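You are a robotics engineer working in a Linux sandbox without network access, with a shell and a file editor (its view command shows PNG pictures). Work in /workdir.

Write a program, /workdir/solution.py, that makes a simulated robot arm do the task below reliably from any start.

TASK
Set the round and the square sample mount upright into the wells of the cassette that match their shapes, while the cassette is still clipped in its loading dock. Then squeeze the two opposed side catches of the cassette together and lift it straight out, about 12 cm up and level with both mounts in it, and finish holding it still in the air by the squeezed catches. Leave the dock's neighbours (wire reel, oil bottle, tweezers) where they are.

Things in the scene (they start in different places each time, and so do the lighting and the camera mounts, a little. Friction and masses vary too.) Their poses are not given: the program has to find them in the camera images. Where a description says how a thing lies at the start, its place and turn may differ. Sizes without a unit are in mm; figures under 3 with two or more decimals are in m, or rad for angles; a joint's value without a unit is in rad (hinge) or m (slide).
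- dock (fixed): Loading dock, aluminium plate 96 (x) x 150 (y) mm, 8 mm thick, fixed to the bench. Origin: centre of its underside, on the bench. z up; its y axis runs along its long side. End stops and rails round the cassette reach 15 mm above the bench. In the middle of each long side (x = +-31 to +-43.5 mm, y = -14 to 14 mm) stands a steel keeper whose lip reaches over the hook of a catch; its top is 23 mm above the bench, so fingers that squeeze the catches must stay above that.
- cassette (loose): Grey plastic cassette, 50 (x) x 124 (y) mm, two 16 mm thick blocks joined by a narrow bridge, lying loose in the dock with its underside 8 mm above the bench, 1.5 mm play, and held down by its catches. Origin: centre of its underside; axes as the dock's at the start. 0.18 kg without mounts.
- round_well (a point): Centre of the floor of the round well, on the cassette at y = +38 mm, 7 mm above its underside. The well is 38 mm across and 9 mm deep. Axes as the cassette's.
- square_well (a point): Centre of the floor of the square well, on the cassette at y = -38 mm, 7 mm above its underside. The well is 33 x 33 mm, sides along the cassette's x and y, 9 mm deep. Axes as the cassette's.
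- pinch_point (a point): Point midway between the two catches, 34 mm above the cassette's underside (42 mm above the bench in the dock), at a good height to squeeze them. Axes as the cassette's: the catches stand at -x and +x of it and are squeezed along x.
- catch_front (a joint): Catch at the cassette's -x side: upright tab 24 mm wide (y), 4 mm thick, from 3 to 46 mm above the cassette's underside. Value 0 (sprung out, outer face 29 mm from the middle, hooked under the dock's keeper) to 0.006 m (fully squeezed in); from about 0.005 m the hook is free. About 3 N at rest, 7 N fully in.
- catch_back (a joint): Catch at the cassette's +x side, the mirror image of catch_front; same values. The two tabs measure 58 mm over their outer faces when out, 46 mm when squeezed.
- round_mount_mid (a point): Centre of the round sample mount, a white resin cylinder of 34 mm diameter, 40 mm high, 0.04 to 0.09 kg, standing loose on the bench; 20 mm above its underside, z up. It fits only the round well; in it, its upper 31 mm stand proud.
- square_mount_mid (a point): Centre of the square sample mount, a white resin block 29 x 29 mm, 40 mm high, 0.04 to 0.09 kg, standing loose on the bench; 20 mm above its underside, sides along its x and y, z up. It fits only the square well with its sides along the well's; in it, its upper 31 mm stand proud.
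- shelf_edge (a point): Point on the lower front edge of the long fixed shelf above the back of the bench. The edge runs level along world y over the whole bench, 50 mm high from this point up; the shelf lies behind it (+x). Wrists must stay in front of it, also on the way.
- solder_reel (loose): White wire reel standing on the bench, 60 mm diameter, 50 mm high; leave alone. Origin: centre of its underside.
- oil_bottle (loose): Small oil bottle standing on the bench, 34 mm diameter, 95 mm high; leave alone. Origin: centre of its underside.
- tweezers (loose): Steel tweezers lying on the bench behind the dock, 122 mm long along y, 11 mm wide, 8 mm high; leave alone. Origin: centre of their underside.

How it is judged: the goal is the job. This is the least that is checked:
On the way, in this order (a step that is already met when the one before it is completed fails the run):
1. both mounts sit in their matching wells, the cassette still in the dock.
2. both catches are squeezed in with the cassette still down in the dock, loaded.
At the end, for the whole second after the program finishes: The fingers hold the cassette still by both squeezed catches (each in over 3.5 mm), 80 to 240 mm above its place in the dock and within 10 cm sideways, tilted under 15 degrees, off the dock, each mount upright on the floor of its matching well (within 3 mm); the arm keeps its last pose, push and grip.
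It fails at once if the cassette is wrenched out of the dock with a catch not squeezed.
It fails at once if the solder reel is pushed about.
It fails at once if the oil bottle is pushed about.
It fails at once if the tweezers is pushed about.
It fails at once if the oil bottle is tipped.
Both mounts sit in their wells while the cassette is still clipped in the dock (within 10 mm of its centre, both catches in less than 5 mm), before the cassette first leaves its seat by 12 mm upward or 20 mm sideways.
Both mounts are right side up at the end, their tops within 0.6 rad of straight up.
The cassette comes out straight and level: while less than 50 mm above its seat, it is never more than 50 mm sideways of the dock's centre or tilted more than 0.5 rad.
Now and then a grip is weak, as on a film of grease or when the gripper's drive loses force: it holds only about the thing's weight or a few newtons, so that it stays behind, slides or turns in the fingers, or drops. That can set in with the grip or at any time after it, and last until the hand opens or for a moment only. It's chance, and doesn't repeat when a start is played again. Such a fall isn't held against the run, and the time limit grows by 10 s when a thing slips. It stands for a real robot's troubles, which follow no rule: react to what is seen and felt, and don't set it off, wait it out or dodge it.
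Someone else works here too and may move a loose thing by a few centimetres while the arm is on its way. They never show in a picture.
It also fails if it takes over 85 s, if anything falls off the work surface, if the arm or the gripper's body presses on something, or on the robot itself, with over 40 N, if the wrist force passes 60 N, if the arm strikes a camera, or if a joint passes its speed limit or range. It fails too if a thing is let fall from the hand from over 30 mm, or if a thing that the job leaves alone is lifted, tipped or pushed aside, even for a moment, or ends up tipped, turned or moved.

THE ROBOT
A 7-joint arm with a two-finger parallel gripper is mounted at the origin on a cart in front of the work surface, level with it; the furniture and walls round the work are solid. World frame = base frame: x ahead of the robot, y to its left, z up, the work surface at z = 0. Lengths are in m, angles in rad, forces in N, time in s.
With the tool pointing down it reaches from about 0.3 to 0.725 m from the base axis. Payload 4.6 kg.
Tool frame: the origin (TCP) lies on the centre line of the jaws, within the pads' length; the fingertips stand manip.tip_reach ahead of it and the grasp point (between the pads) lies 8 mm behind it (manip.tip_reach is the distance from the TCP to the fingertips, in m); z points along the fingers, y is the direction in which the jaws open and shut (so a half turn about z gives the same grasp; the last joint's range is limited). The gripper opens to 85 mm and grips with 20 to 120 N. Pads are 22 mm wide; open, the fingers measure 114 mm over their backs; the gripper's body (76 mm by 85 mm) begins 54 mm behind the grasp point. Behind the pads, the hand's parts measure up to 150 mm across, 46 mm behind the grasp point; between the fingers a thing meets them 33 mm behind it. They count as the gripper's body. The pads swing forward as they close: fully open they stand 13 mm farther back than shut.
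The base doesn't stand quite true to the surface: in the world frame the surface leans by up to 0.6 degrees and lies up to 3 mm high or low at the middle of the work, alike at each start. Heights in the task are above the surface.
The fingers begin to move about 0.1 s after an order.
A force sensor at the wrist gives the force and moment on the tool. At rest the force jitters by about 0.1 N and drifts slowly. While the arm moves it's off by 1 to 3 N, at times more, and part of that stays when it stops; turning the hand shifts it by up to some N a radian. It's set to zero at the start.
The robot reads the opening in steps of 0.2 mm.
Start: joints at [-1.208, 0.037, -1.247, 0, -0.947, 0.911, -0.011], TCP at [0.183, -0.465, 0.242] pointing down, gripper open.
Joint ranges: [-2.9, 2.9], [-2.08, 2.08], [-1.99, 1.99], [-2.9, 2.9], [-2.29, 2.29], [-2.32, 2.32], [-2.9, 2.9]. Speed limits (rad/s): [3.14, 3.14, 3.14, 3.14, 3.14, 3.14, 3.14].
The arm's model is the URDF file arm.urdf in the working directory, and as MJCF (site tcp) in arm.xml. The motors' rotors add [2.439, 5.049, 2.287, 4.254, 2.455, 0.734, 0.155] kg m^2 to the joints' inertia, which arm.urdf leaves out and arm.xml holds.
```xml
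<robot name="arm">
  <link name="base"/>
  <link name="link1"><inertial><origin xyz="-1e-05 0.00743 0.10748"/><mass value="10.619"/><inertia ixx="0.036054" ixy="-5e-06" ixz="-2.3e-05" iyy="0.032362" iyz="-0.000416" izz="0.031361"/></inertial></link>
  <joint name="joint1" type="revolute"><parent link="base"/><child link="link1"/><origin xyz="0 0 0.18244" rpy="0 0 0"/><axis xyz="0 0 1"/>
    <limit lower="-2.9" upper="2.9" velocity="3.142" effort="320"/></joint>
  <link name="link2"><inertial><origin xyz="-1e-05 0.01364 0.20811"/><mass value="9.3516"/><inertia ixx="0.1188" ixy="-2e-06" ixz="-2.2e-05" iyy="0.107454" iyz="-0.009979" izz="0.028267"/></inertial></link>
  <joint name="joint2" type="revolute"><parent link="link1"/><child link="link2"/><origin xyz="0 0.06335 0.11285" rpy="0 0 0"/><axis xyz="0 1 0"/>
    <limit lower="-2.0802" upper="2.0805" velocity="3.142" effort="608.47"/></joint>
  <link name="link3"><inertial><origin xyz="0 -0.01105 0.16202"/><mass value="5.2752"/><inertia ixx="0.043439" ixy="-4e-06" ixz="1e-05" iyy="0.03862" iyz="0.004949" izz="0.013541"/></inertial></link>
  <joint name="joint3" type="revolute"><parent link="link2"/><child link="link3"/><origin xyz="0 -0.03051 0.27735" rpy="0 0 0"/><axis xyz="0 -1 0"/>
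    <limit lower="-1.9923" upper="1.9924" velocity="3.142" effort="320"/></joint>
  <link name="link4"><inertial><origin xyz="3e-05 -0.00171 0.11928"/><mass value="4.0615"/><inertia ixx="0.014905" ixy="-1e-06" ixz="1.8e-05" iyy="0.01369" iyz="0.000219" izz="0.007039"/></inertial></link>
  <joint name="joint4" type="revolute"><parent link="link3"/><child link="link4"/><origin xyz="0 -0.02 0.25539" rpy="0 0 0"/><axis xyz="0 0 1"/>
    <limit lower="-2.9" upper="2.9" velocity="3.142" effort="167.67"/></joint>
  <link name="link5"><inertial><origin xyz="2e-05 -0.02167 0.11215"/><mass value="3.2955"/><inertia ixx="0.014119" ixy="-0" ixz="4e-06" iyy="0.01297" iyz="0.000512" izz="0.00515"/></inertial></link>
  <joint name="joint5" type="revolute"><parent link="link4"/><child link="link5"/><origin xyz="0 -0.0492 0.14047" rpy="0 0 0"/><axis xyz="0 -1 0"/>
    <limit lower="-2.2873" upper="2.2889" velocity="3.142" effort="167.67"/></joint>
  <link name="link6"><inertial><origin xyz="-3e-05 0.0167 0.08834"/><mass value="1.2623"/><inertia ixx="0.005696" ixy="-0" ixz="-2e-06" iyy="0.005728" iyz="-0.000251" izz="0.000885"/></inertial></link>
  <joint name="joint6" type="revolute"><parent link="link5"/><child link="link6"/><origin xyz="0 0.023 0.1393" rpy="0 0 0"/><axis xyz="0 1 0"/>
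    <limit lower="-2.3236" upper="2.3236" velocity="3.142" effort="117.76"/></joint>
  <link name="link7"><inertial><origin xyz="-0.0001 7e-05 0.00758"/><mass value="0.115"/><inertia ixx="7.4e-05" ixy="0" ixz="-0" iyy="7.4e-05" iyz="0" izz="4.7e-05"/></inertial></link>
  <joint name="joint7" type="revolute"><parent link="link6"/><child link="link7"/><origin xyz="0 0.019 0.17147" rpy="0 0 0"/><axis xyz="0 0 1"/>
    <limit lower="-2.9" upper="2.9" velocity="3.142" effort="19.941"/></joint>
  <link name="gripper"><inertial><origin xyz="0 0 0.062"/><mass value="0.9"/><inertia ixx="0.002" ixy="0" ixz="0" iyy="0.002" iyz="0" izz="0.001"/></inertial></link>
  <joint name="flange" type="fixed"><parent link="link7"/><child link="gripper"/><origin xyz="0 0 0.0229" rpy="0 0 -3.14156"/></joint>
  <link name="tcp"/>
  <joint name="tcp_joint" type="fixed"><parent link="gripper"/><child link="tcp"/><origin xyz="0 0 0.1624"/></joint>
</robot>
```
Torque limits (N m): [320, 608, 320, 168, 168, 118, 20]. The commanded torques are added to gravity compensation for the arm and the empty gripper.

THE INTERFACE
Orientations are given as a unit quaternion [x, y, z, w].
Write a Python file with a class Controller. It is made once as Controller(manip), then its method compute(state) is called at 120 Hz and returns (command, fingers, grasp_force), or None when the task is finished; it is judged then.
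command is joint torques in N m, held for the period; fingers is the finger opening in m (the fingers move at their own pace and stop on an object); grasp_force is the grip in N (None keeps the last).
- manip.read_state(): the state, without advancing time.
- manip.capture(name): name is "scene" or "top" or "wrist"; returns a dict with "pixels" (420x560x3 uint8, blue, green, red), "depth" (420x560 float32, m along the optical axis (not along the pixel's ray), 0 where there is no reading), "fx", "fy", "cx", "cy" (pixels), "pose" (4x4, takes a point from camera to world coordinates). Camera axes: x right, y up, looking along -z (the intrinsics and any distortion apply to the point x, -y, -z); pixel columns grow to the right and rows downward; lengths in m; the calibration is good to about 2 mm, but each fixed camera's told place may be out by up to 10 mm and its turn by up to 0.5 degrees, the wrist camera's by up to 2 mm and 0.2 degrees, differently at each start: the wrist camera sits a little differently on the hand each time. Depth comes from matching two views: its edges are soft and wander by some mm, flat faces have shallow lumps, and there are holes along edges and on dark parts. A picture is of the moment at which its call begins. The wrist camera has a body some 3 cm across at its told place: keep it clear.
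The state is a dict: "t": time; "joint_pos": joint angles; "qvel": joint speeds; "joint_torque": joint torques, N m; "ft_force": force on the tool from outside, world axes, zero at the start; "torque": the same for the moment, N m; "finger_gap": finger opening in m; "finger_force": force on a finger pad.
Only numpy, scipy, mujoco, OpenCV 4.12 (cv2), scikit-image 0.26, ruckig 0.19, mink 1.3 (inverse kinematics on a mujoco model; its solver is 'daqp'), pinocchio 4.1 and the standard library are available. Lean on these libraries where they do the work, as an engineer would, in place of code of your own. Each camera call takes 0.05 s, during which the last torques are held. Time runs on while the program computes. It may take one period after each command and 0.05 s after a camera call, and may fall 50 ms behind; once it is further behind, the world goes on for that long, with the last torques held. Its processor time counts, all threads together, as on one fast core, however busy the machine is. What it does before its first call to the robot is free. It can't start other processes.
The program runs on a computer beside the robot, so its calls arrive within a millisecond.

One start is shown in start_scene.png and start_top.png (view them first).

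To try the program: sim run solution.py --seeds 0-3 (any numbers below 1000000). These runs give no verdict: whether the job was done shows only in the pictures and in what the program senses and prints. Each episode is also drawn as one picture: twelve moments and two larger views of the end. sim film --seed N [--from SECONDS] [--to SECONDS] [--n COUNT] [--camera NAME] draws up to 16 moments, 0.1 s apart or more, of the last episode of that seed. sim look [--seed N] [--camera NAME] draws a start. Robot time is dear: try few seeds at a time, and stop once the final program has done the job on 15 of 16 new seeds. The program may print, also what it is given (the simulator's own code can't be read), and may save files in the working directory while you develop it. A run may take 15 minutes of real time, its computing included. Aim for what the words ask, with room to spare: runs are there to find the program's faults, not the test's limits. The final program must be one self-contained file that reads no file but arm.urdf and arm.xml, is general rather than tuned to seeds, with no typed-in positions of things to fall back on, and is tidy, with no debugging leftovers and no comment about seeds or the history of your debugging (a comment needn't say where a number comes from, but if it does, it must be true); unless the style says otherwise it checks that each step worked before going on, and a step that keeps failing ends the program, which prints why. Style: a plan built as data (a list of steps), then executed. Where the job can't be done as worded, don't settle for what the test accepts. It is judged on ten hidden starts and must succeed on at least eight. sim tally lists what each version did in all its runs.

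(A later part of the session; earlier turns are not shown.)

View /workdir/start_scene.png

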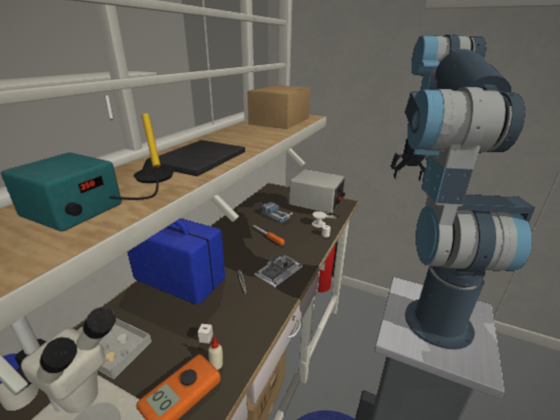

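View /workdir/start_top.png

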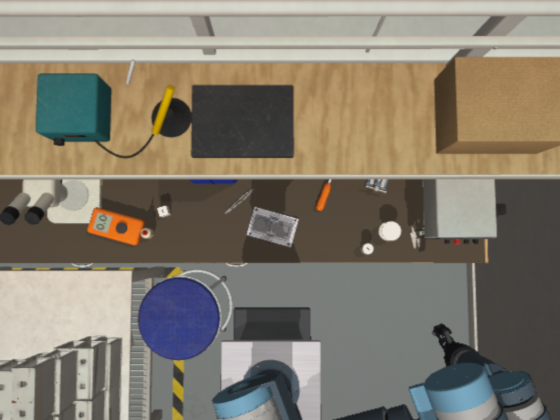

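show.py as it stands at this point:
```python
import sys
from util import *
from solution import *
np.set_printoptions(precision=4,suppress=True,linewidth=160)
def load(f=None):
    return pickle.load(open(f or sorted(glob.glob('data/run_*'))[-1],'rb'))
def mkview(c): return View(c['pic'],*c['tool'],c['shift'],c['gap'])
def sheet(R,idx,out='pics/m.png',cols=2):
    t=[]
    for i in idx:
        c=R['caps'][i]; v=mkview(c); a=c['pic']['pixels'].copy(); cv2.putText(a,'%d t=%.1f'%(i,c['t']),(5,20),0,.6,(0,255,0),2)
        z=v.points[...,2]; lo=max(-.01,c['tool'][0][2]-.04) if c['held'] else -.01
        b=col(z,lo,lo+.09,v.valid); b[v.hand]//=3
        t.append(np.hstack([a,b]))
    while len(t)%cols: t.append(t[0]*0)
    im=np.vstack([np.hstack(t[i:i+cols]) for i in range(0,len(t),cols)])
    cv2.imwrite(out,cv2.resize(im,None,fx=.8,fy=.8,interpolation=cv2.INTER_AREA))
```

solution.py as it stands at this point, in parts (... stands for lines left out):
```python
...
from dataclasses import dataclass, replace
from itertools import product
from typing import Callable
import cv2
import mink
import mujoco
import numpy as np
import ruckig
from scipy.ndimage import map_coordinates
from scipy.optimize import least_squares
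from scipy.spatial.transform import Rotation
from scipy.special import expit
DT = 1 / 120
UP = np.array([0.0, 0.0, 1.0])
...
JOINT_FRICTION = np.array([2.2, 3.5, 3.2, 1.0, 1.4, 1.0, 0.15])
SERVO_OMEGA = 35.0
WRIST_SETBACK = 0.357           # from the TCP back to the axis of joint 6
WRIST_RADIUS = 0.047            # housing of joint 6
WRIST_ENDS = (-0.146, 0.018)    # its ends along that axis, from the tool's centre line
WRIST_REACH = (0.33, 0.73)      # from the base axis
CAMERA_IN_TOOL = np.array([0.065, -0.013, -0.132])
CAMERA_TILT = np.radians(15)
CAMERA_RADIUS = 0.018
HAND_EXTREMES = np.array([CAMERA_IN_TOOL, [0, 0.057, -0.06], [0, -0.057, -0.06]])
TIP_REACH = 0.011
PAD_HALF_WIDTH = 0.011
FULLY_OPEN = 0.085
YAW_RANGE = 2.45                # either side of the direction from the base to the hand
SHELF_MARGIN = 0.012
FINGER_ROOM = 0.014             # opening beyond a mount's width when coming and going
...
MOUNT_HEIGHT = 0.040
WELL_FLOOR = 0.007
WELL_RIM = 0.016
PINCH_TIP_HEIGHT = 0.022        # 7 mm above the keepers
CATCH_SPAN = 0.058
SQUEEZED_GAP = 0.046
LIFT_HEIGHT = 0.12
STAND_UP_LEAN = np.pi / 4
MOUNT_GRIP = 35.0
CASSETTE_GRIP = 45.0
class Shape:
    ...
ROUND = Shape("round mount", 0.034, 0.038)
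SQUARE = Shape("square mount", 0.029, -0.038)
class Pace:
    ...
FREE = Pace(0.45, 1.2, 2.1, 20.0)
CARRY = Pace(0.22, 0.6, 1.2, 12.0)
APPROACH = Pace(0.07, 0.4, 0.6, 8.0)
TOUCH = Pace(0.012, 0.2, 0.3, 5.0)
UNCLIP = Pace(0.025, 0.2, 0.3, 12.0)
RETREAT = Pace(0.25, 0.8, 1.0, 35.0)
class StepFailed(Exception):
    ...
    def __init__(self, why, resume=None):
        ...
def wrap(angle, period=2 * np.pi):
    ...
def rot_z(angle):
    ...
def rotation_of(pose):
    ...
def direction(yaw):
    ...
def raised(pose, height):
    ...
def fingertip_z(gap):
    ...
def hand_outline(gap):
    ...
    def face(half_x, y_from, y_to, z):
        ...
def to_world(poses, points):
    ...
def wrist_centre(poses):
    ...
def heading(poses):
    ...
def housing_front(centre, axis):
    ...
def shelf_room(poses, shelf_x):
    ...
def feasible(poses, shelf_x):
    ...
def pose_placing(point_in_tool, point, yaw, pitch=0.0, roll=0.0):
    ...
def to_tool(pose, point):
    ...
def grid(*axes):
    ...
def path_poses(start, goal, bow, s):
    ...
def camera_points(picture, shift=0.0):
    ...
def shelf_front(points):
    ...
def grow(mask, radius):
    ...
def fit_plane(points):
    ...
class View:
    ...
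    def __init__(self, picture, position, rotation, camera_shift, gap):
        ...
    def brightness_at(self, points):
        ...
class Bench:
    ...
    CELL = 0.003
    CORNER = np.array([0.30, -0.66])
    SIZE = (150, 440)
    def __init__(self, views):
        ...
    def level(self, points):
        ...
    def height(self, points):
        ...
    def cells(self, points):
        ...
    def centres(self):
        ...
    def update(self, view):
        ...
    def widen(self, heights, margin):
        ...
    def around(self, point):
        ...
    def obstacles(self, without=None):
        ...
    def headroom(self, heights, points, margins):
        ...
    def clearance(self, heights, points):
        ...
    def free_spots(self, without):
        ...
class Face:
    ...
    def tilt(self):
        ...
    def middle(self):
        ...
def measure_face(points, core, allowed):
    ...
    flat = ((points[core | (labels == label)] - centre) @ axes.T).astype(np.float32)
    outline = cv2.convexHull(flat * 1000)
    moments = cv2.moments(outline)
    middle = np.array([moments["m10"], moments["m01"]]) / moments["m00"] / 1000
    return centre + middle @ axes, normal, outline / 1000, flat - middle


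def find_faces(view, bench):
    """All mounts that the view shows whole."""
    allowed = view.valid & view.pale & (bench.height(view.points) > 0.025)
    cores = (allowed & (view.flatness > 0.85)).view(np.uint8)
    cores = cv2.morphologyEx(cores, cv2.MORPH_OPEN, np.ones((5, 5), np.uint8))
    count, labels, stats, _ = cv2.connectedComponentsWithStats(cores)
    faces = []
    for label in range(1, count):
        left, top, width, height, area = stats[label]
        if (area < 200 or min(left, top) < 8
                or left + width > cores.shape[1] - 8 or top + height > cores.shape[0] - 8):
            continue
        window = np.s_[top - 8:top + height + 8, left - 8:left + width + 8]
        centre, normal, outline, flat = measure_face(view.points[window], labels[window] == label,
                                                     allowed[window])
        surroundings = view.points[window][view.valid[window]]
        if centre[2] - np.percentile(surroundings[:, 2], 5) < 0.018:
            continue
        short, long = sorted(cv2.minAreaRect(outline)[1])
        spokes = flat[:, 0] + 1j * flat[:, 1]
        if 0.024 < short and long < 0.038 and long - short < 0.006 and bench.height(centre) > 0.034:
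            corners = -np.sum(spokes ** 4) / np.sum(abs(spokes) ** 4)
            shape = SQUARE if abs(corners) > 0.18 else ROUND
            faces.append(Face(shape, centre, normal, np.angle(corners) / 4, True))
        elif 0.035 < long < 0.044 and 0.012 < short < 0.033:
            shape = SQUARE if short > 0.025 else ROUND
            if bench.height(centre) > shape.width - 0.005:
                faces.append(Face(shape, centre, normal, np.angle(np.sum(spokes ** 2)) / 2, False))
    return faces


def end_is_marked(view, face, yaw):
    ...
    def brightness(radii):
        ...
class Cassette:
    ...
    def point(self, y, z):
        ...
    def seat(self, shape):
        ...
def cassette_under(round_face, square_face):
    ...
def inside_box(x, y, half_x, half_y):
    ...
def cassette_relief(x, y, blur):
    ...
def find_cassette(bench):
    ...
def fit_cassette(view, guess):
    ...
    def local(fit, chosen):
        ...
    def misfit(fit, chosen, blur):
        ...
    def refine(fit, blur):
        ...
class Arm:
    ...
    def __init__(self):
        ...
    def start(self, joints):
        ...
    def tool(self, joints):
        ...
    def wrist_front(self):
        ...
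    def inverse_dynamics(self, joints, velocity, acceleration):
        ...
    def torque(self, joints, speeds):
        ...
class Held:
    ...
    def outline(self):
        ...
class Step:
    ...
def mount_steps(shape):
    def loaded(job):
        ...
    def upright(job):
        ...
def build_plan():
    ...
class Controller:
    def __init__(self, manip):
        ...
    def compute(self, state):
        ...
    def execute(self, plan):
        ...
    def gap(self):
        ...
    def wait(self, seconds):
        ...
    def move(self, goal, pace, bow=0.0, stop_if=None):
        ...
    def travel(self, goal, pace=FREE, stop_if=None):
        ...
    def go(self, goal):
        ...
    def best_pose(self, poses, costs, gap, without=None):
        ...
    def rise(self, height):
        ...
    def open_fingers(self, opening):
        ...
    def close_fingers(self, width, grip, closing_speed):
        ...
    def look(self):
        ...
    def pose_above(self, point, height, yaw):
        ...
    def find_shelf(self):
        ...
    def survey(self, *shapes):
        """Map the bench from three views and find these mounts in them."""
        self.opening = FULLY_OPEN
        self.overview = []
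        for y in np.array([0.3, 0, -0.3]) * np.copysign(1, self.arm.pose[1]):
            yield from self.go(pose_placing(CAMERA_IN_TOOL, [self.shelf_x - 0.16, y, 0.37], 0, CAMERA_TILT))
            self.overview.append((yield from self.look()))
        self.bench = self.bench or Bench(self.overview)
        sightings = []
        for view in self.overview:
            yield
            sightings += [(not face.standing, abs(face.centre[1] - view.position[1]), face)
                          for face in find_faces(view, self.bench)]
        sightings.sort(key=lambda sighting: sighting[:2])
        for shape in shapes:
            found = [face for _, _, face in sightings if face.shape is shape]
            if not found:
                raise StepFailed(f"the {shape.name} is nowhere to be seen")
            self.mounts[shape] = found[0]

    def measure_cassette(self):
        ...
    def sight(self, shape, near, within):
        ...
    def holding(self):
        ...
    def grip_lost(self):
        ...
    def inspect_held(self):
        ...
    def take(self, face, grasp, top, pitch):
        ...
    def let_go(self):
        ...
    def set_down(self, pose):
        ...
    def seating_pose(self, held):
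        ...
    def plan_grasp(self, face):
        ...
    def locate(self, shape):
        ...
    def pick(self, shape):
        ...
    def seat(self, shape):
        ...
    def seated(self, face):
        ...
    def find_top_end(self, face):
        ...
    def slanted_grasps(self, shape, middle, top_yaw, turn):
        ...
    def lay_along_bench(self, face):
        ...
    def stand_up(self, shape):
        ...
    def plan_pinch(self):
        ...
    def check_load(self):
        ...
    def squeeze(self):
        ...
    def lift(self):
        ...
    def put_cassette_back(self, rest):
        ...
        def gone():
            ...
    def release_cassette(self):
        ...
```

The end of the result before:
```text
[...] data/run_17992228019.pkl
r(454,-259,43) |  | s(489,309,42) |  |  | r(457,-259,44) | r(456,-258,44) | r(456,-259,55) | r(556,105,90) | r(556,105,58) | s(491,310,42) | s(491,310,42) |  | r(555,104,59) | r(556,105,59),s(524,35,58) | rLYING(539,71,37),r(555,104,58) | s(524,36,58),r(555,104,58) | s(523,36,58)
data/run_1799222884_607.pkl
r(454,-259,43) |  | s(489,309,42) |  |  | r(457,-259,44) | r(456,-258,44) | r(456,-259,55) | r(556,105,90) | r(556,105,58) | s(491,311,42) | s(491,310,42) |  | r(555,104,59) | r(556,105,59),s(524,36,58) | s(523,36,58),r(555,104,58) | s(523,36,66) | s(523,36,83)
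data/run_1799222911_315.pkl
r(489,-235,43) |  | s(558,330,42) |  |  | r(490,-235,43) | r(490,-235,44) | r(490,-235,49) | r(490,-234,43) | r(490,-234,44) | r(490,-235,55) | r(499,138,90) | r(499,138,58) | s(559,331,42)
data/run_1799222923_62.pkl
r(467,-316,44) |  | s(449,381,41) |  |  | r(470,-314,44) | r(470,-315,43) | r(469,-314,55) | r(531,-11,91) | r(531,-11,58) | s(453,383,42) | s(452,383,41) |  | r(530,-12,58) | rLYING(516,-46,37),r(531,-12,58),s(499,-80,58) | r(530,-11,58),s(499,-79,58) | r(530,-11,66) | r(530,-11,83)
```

```bash
cd /workdir; python - <<'E'
from show import *
import solution,re
src=open('solution.py').read().replace("        if centre[2] - np.percentile(surroundings[:, 2], 5) < 0.018:","        print('   ',(centre*1000).round(),((centre[2]-np.percentile(surroundings[:,2],[0.5,2,5]))*1000).round(),(np.array(cv2.minAreaRect(outline)[1])*1000).round(1),np.median(view.picture['pixels'][window][labels[window]==label]), abs(np.sum((flat[:,0]+1j*flat[:,1])**4)/np.sum(abs(flat[:,0]+1j*flat[:,1])**4)).round(2))\n        if 0:")
g={'__name__':'solution'}; exec(src,g)
for f in ['data/run_1799222923_62.pkl','data/run_1799222884_607.pkl']:
    R=load(f); V=[mkview(c) for c in R['caps'][2:]]; b=Bench(V[:3])
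    for i,v in enumerate(V): print(i); g['find_faces'](v,b)
E
```

```text
0
    [ 564. -406.   55.] [49. 48. 48.] [55.3 55.6] 253.0 0.02
    [ 467. -316.   44.] [39. 39. 38.] [29.5 28.7] 254.0 0.05
1
    [512. -47.  37.] [22. 17. 12.] [13.5 37.1] 168.0 0.65
2
    [543. 534.  38.] [2. 2. 1.] [18.4 11.2] 184.0 0.21
    [511. 473.  45.] [9. 9. 9.] [33.7 33.2] 71.0 0.03
    [449. 381.  41.] [39. 39. 38.] [27.7 25.6] 249.0 0.43
3
    [514. -43.  37.] [24. 20. 15.] [15.6 33.8] 174.0 0.51
4
    [515. -48.  37.] [22. 17. 12.] [14.7 32. ] 157.0 0.45
5
    [ 470. -314.   44.] [39. 39. 39.] [30.4 30.2] 245.0 0.08
6
    [ 470. -315.   43.] [39. 39. 38.] [32.8 30. ] 244.0 0.03
7
    [ 469. -314.   55.] [50. 50. 49.] [33.3 33.2] 241.0 0.02
8
    [517. -47.  37.] [11. 10. 10.] [15.6 27.7] 141.0 0.36
    [531. -11.  91.] [86. 86. 85.] [32.8 33. ] 209.0 0.02
9
    [515. -45.  37.] [24. 21. 15.] [14.9 36.7] 154.0 0.59
    [531. -11.  58.] [48. 47. 46.] [30.3 31. ] 253.0 0.08
10
    [545. 536.  38.] [2. 1. 1.] [19.5 11.6] 213.0 0.27
    [513. 475.  46.] [9. 9. 9.] [33.8 34.3] 85.0 0.01
    [517. 544.  38.] [2. 1. 1.] [19.4 11.8] 213.0 0.21
    [453. 383.  42.] [39. 39. 38.] [27.5 27.4] 254.0 0.39
11
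    [513. 476.  45.] [9. 9. 9.] [35.3 34.5] 88.0 0.02
    [452. 383.  41.] [39. 38. 38.] [27.7 29.4] 254.0 0.42
12
    [452. 383.  53.] [258.  43.   8.] [28.8 31.1] 206.0 0.41
13
    [517. -47.  37.] [24. 12. 10.] [15.8 33.9] 143.0 0.43
    [530. -12.  58.] [54. 53. 51.] [31.2 32.8] 251.0 0.04
    [500. -81.  90.] [86. 82. 10.] [28.8 30.5] 192.0 0.42
14
    [516. -46.  37.] [25. 23. 19.] [15.5 35.8] 145.0 0.55
    [531. -12.  58.] [52. 49. 47.] [31.1 32.1] 251.0 0.02
    [499. -80.  58.] [48. 47. 45.] [27.8 27.6] 252.0 0.42
15
    [530. -11.  58.] [32. 32. 32.] [30.5 30.6] 252.0 0.05
    [515. -45.  37.] [22. 16. 12.] [15.3 32.7] 148.0 0.52
    [499. -79.  58.] [53. 51. 46.] [28.1 26.7] 252.0 0.36
16
    [523.   9.  35.] [23. 21. 19.] [22.4 24.9] 138.0 0.39
    [553.  -4.  35.] [24. 23. 21.] [19.8 16.1] 137.0 0.37
    [530. -11.  66.] [46. 39. 35.] [32.2 31.7] 249.0 0.03
    [506. -18.  35.] [24. 23. 20.] [21.1 11.6] 82.0 0.55
    [515. -45.  45.] [12. 11. 10.] [16.9 29.5] 134.0 0.23
    [508. -69.  35.] [21.  7.  3.] [38.6 43.2] 85.0 0.45
17
    [523.   8.  52.] [40. 38. 36.] [24.7 23.3] 141.0 0.42
    [553.  -4.  52.] [41. 40. 39.] [19.5 17.3] 140.0 0.36
    [530. -11.  83.] [47. 39. 35.] [32.3 32. ] 250.0 0.04
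    [507. -15.  52.] [41. 40. 36.] [30.9 10.7] 87.0 0.73
    [516. -46.  62.] [14. 12. 10.] [16.4 32. ] 137.0 0.33
    [508. -69.  52.] [38.  8.  3.] [38.1 43.6] 87.0 0.43
18
    [523.   8. 147.] [135. 133. 118.] [24.3 23.3] 149.0 0.41
    [551.  -1. 147.] [140. 136. 132.] [15.8 25.1] 148.0 0.42
    [530. -11. 178.] [53. 39. 35.] [32. 32.] 252.0 0.02
    [507. -16. 147.] [131. 118.  40.] [26.3 10.8] 89.0 0.68
    [515. -45. 157.] [11. 11. 10.] [16.2 28.3] 145.0 0.16
    [508. -68. 147.] [138.   7.   3.] [37.1 43.5] 92.0 0.42
19
    [523.  10. 147.] [135. 133. 126.] [18.8 22.3] 149.0 0.38
    [552.  -3. 147.] [141. 138. 118.] [21.1 20.4] 148.0 0.4
    [530. -11. 178.] [85. 40. 35.] [32.3 31.8] 252.0 0.04
    [507. -15. 147.] [134. 120.  94.] [29.7 10.2] 90.0 0.75
    [517. -46. 157.] [14. 11. 10.] [16.6 33.2] 145.0 0.43
    [508. -69. 147.] [130.   5.   3.] [38.7 43.6] 93.0 0.43
0
    [ 550. -367.   54.] [49. 49. 48.] [57.9 55.4] 248.0 0.03
    [ 454. -259.   43.] [39. 39. 38.] [28.  29.8] 252.0 0.08
1
    [539.  69.  37.] [23. 19. 14.] [16.6 38.8] 153.0 0.62
2
    [540.  69.  36.] [20. 19. 16.] [16.2 43.6] 134.0 0.68
    [543. 536.  39.] [2. 2. 1.] [19.5 11.3] 182.0 0.27
    [511. 475.  46.] [9. 9. 9.] [34.1 32.8] 71.0 0.03
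    [489. 309.  42.] [40. 39. 39.] [26.2 27. ] 252.0 0.38
3
    [541.  72.  37.] [22. 16. 12.] [16.4 33.3] 81.0 0.44
4
    [540.  69.  37.] [16. 13. 11.] [15.3 31.4] 166.0 0.4
5
    [ 552. -366.   54.] [49. 49. 48.] [56.8 58.4] 250.0 0.04
    [ 457. -259.   44.] [39. 39. 38.] [29.4 29.5] 165.0 0.1
6
    [ 456. -258.   44.] [39. 39. 38.] [30.7 31.8] 183.0 0.01
7
    [ 456. -259.   55.] [51. 50. 49.] [32.9 32.4] 182.0 0.03
8
    [546.  67.  37.] [22. 14. 11.] [16.6 29.6] 80.0 0.51
    [556. 105.  90.] [86. 85. 82.] [32.3 33. ] 165.0 0.03
9
    [540.  71.  37.] [25. 22. 14.] [16.1 37.2] 82.0 0.6
    [556. 105.  58.] [47. 45. 40.] [31.1 30.7] 171.0 0.03
10
    [491. 311.  42.] [39. 39. 38.] [26.5 28.6] 255.0 0.43
11
    [491. 310.  42.] [39. 38. 37.] [26.9 28.8] 206.0 0.41
12
    [490. 310.  54.] [49. 46. 10.] [29.8 29.4] 209.0 0.43
13
    [538.  71.  37.] [25. 24. 14.] [16.2 33.8] 68.0 0.5
    [555. 104.  59.] [54. 53. 52.] [30.9 32.9] 248.0 0.05
    [523.  35.  90.] [85. 78. 14.] [28.7 28.9] 140.0 0.42
14
    [540.  70.  37.] [26. 22. 11.] [15.3 31.2] 150.0 0.32
    [556. 105.  59.] [52. 50. 48.] [30.  33.1] 250.0 0.03
    [524.  36.  58.] [45. 42. 36.] [29.2 28.3] 143.0 0.38
15
    [523.  36.  58.] [33. 32. 31.] [26.7 26.1] 158.0 0.41
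    [539.  70.  37.] [16. 13. 11.] [15.1 31.3] 74.0 0.36
    [555. 104.  58.] [54. 53. 52.] [32.1 31.4] 253.0 0.04
16
    [524.  36.  35.] [24. 23. 20.] [50.6 50.6] 84.0 0.49
    [523.  36.  66.] [39. 35. 31.] [29.3 28.4] 171.0 0.43
    [545.  58.  36.] [16. 14. 11.] [13.2 14.2] 81.0 0.03
    [539.  70.  45.] [11. 11. 10.] [15.9 28.2] 81.0 0.18
    [546.  94.  35.] [24. 13.  4.] [38.7 44.3] 171.0 0.44
    [548.  94.  66.] [29. 18.  8.] [ 8.8 23.5] 253.0 0.74
17
    [524.  37.  52.] [41. 39. 34.] [50.9 49.8] 85.0 0.5
    [523.  36.  83.] [45. 38. 32.] [28.7 28.1] 173.0 0.44
    [544.  58.  52.] [25. 20. 10.] [12.4 18.1] 82.0 0.33
    [539.  70.  62.] [11. 10. 10.] [16.2 28.5] 81.0 0.18
    [546.  94.  52.] [40.  9.  4.] [41.5 43.6] 172.0 0.44
    [548.  94.  83.] [30. 21.  9.] [ 8.3 24. ] 254.0 0.74
18
    [517.  22. 147.] [135. 132. 115.] [17.8 49.2] 88.0 0.58
    [545.  35. 147.] [132. 121. 108.] [39.6 10.8] 85.0 0.82
    [523.  36. 178.] [62. 39. 32.] [29.1 28.2] 174.0 0.43
    [540.  70. 157.] [11. 10. 10.] [16.  28.6] 82.0 0.19
    [546.  93. 147.] [135.   5.   3.] [39.4 42.9] 173.0 0.42
    [547.  95. 178.] [31. 30. 13.] [ 8.  23.2] 254.0 0.72
19
    [539.  27. 148.] [133. 125. 103.] [50.  15.2] 85.0 0.72
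    [509.  22. 147.] [140. 134. 123.] [12.7 40. ] 90.0 0.77
    [523.  36. 178.] [54. 38. 31.] [28.8 28.1] 174.0 0.43
    [541.  69. 157.] [17. 12. 10.] [16.3 32.5] 83.0 0.39
    [546.  94. 147.] [134.   7.   3.] [39.8 42.9] 172.0 0.41
    [547.  95. 178.] [30. 21.  9.] [ 7.7 20.6] 254.0 0.7
```

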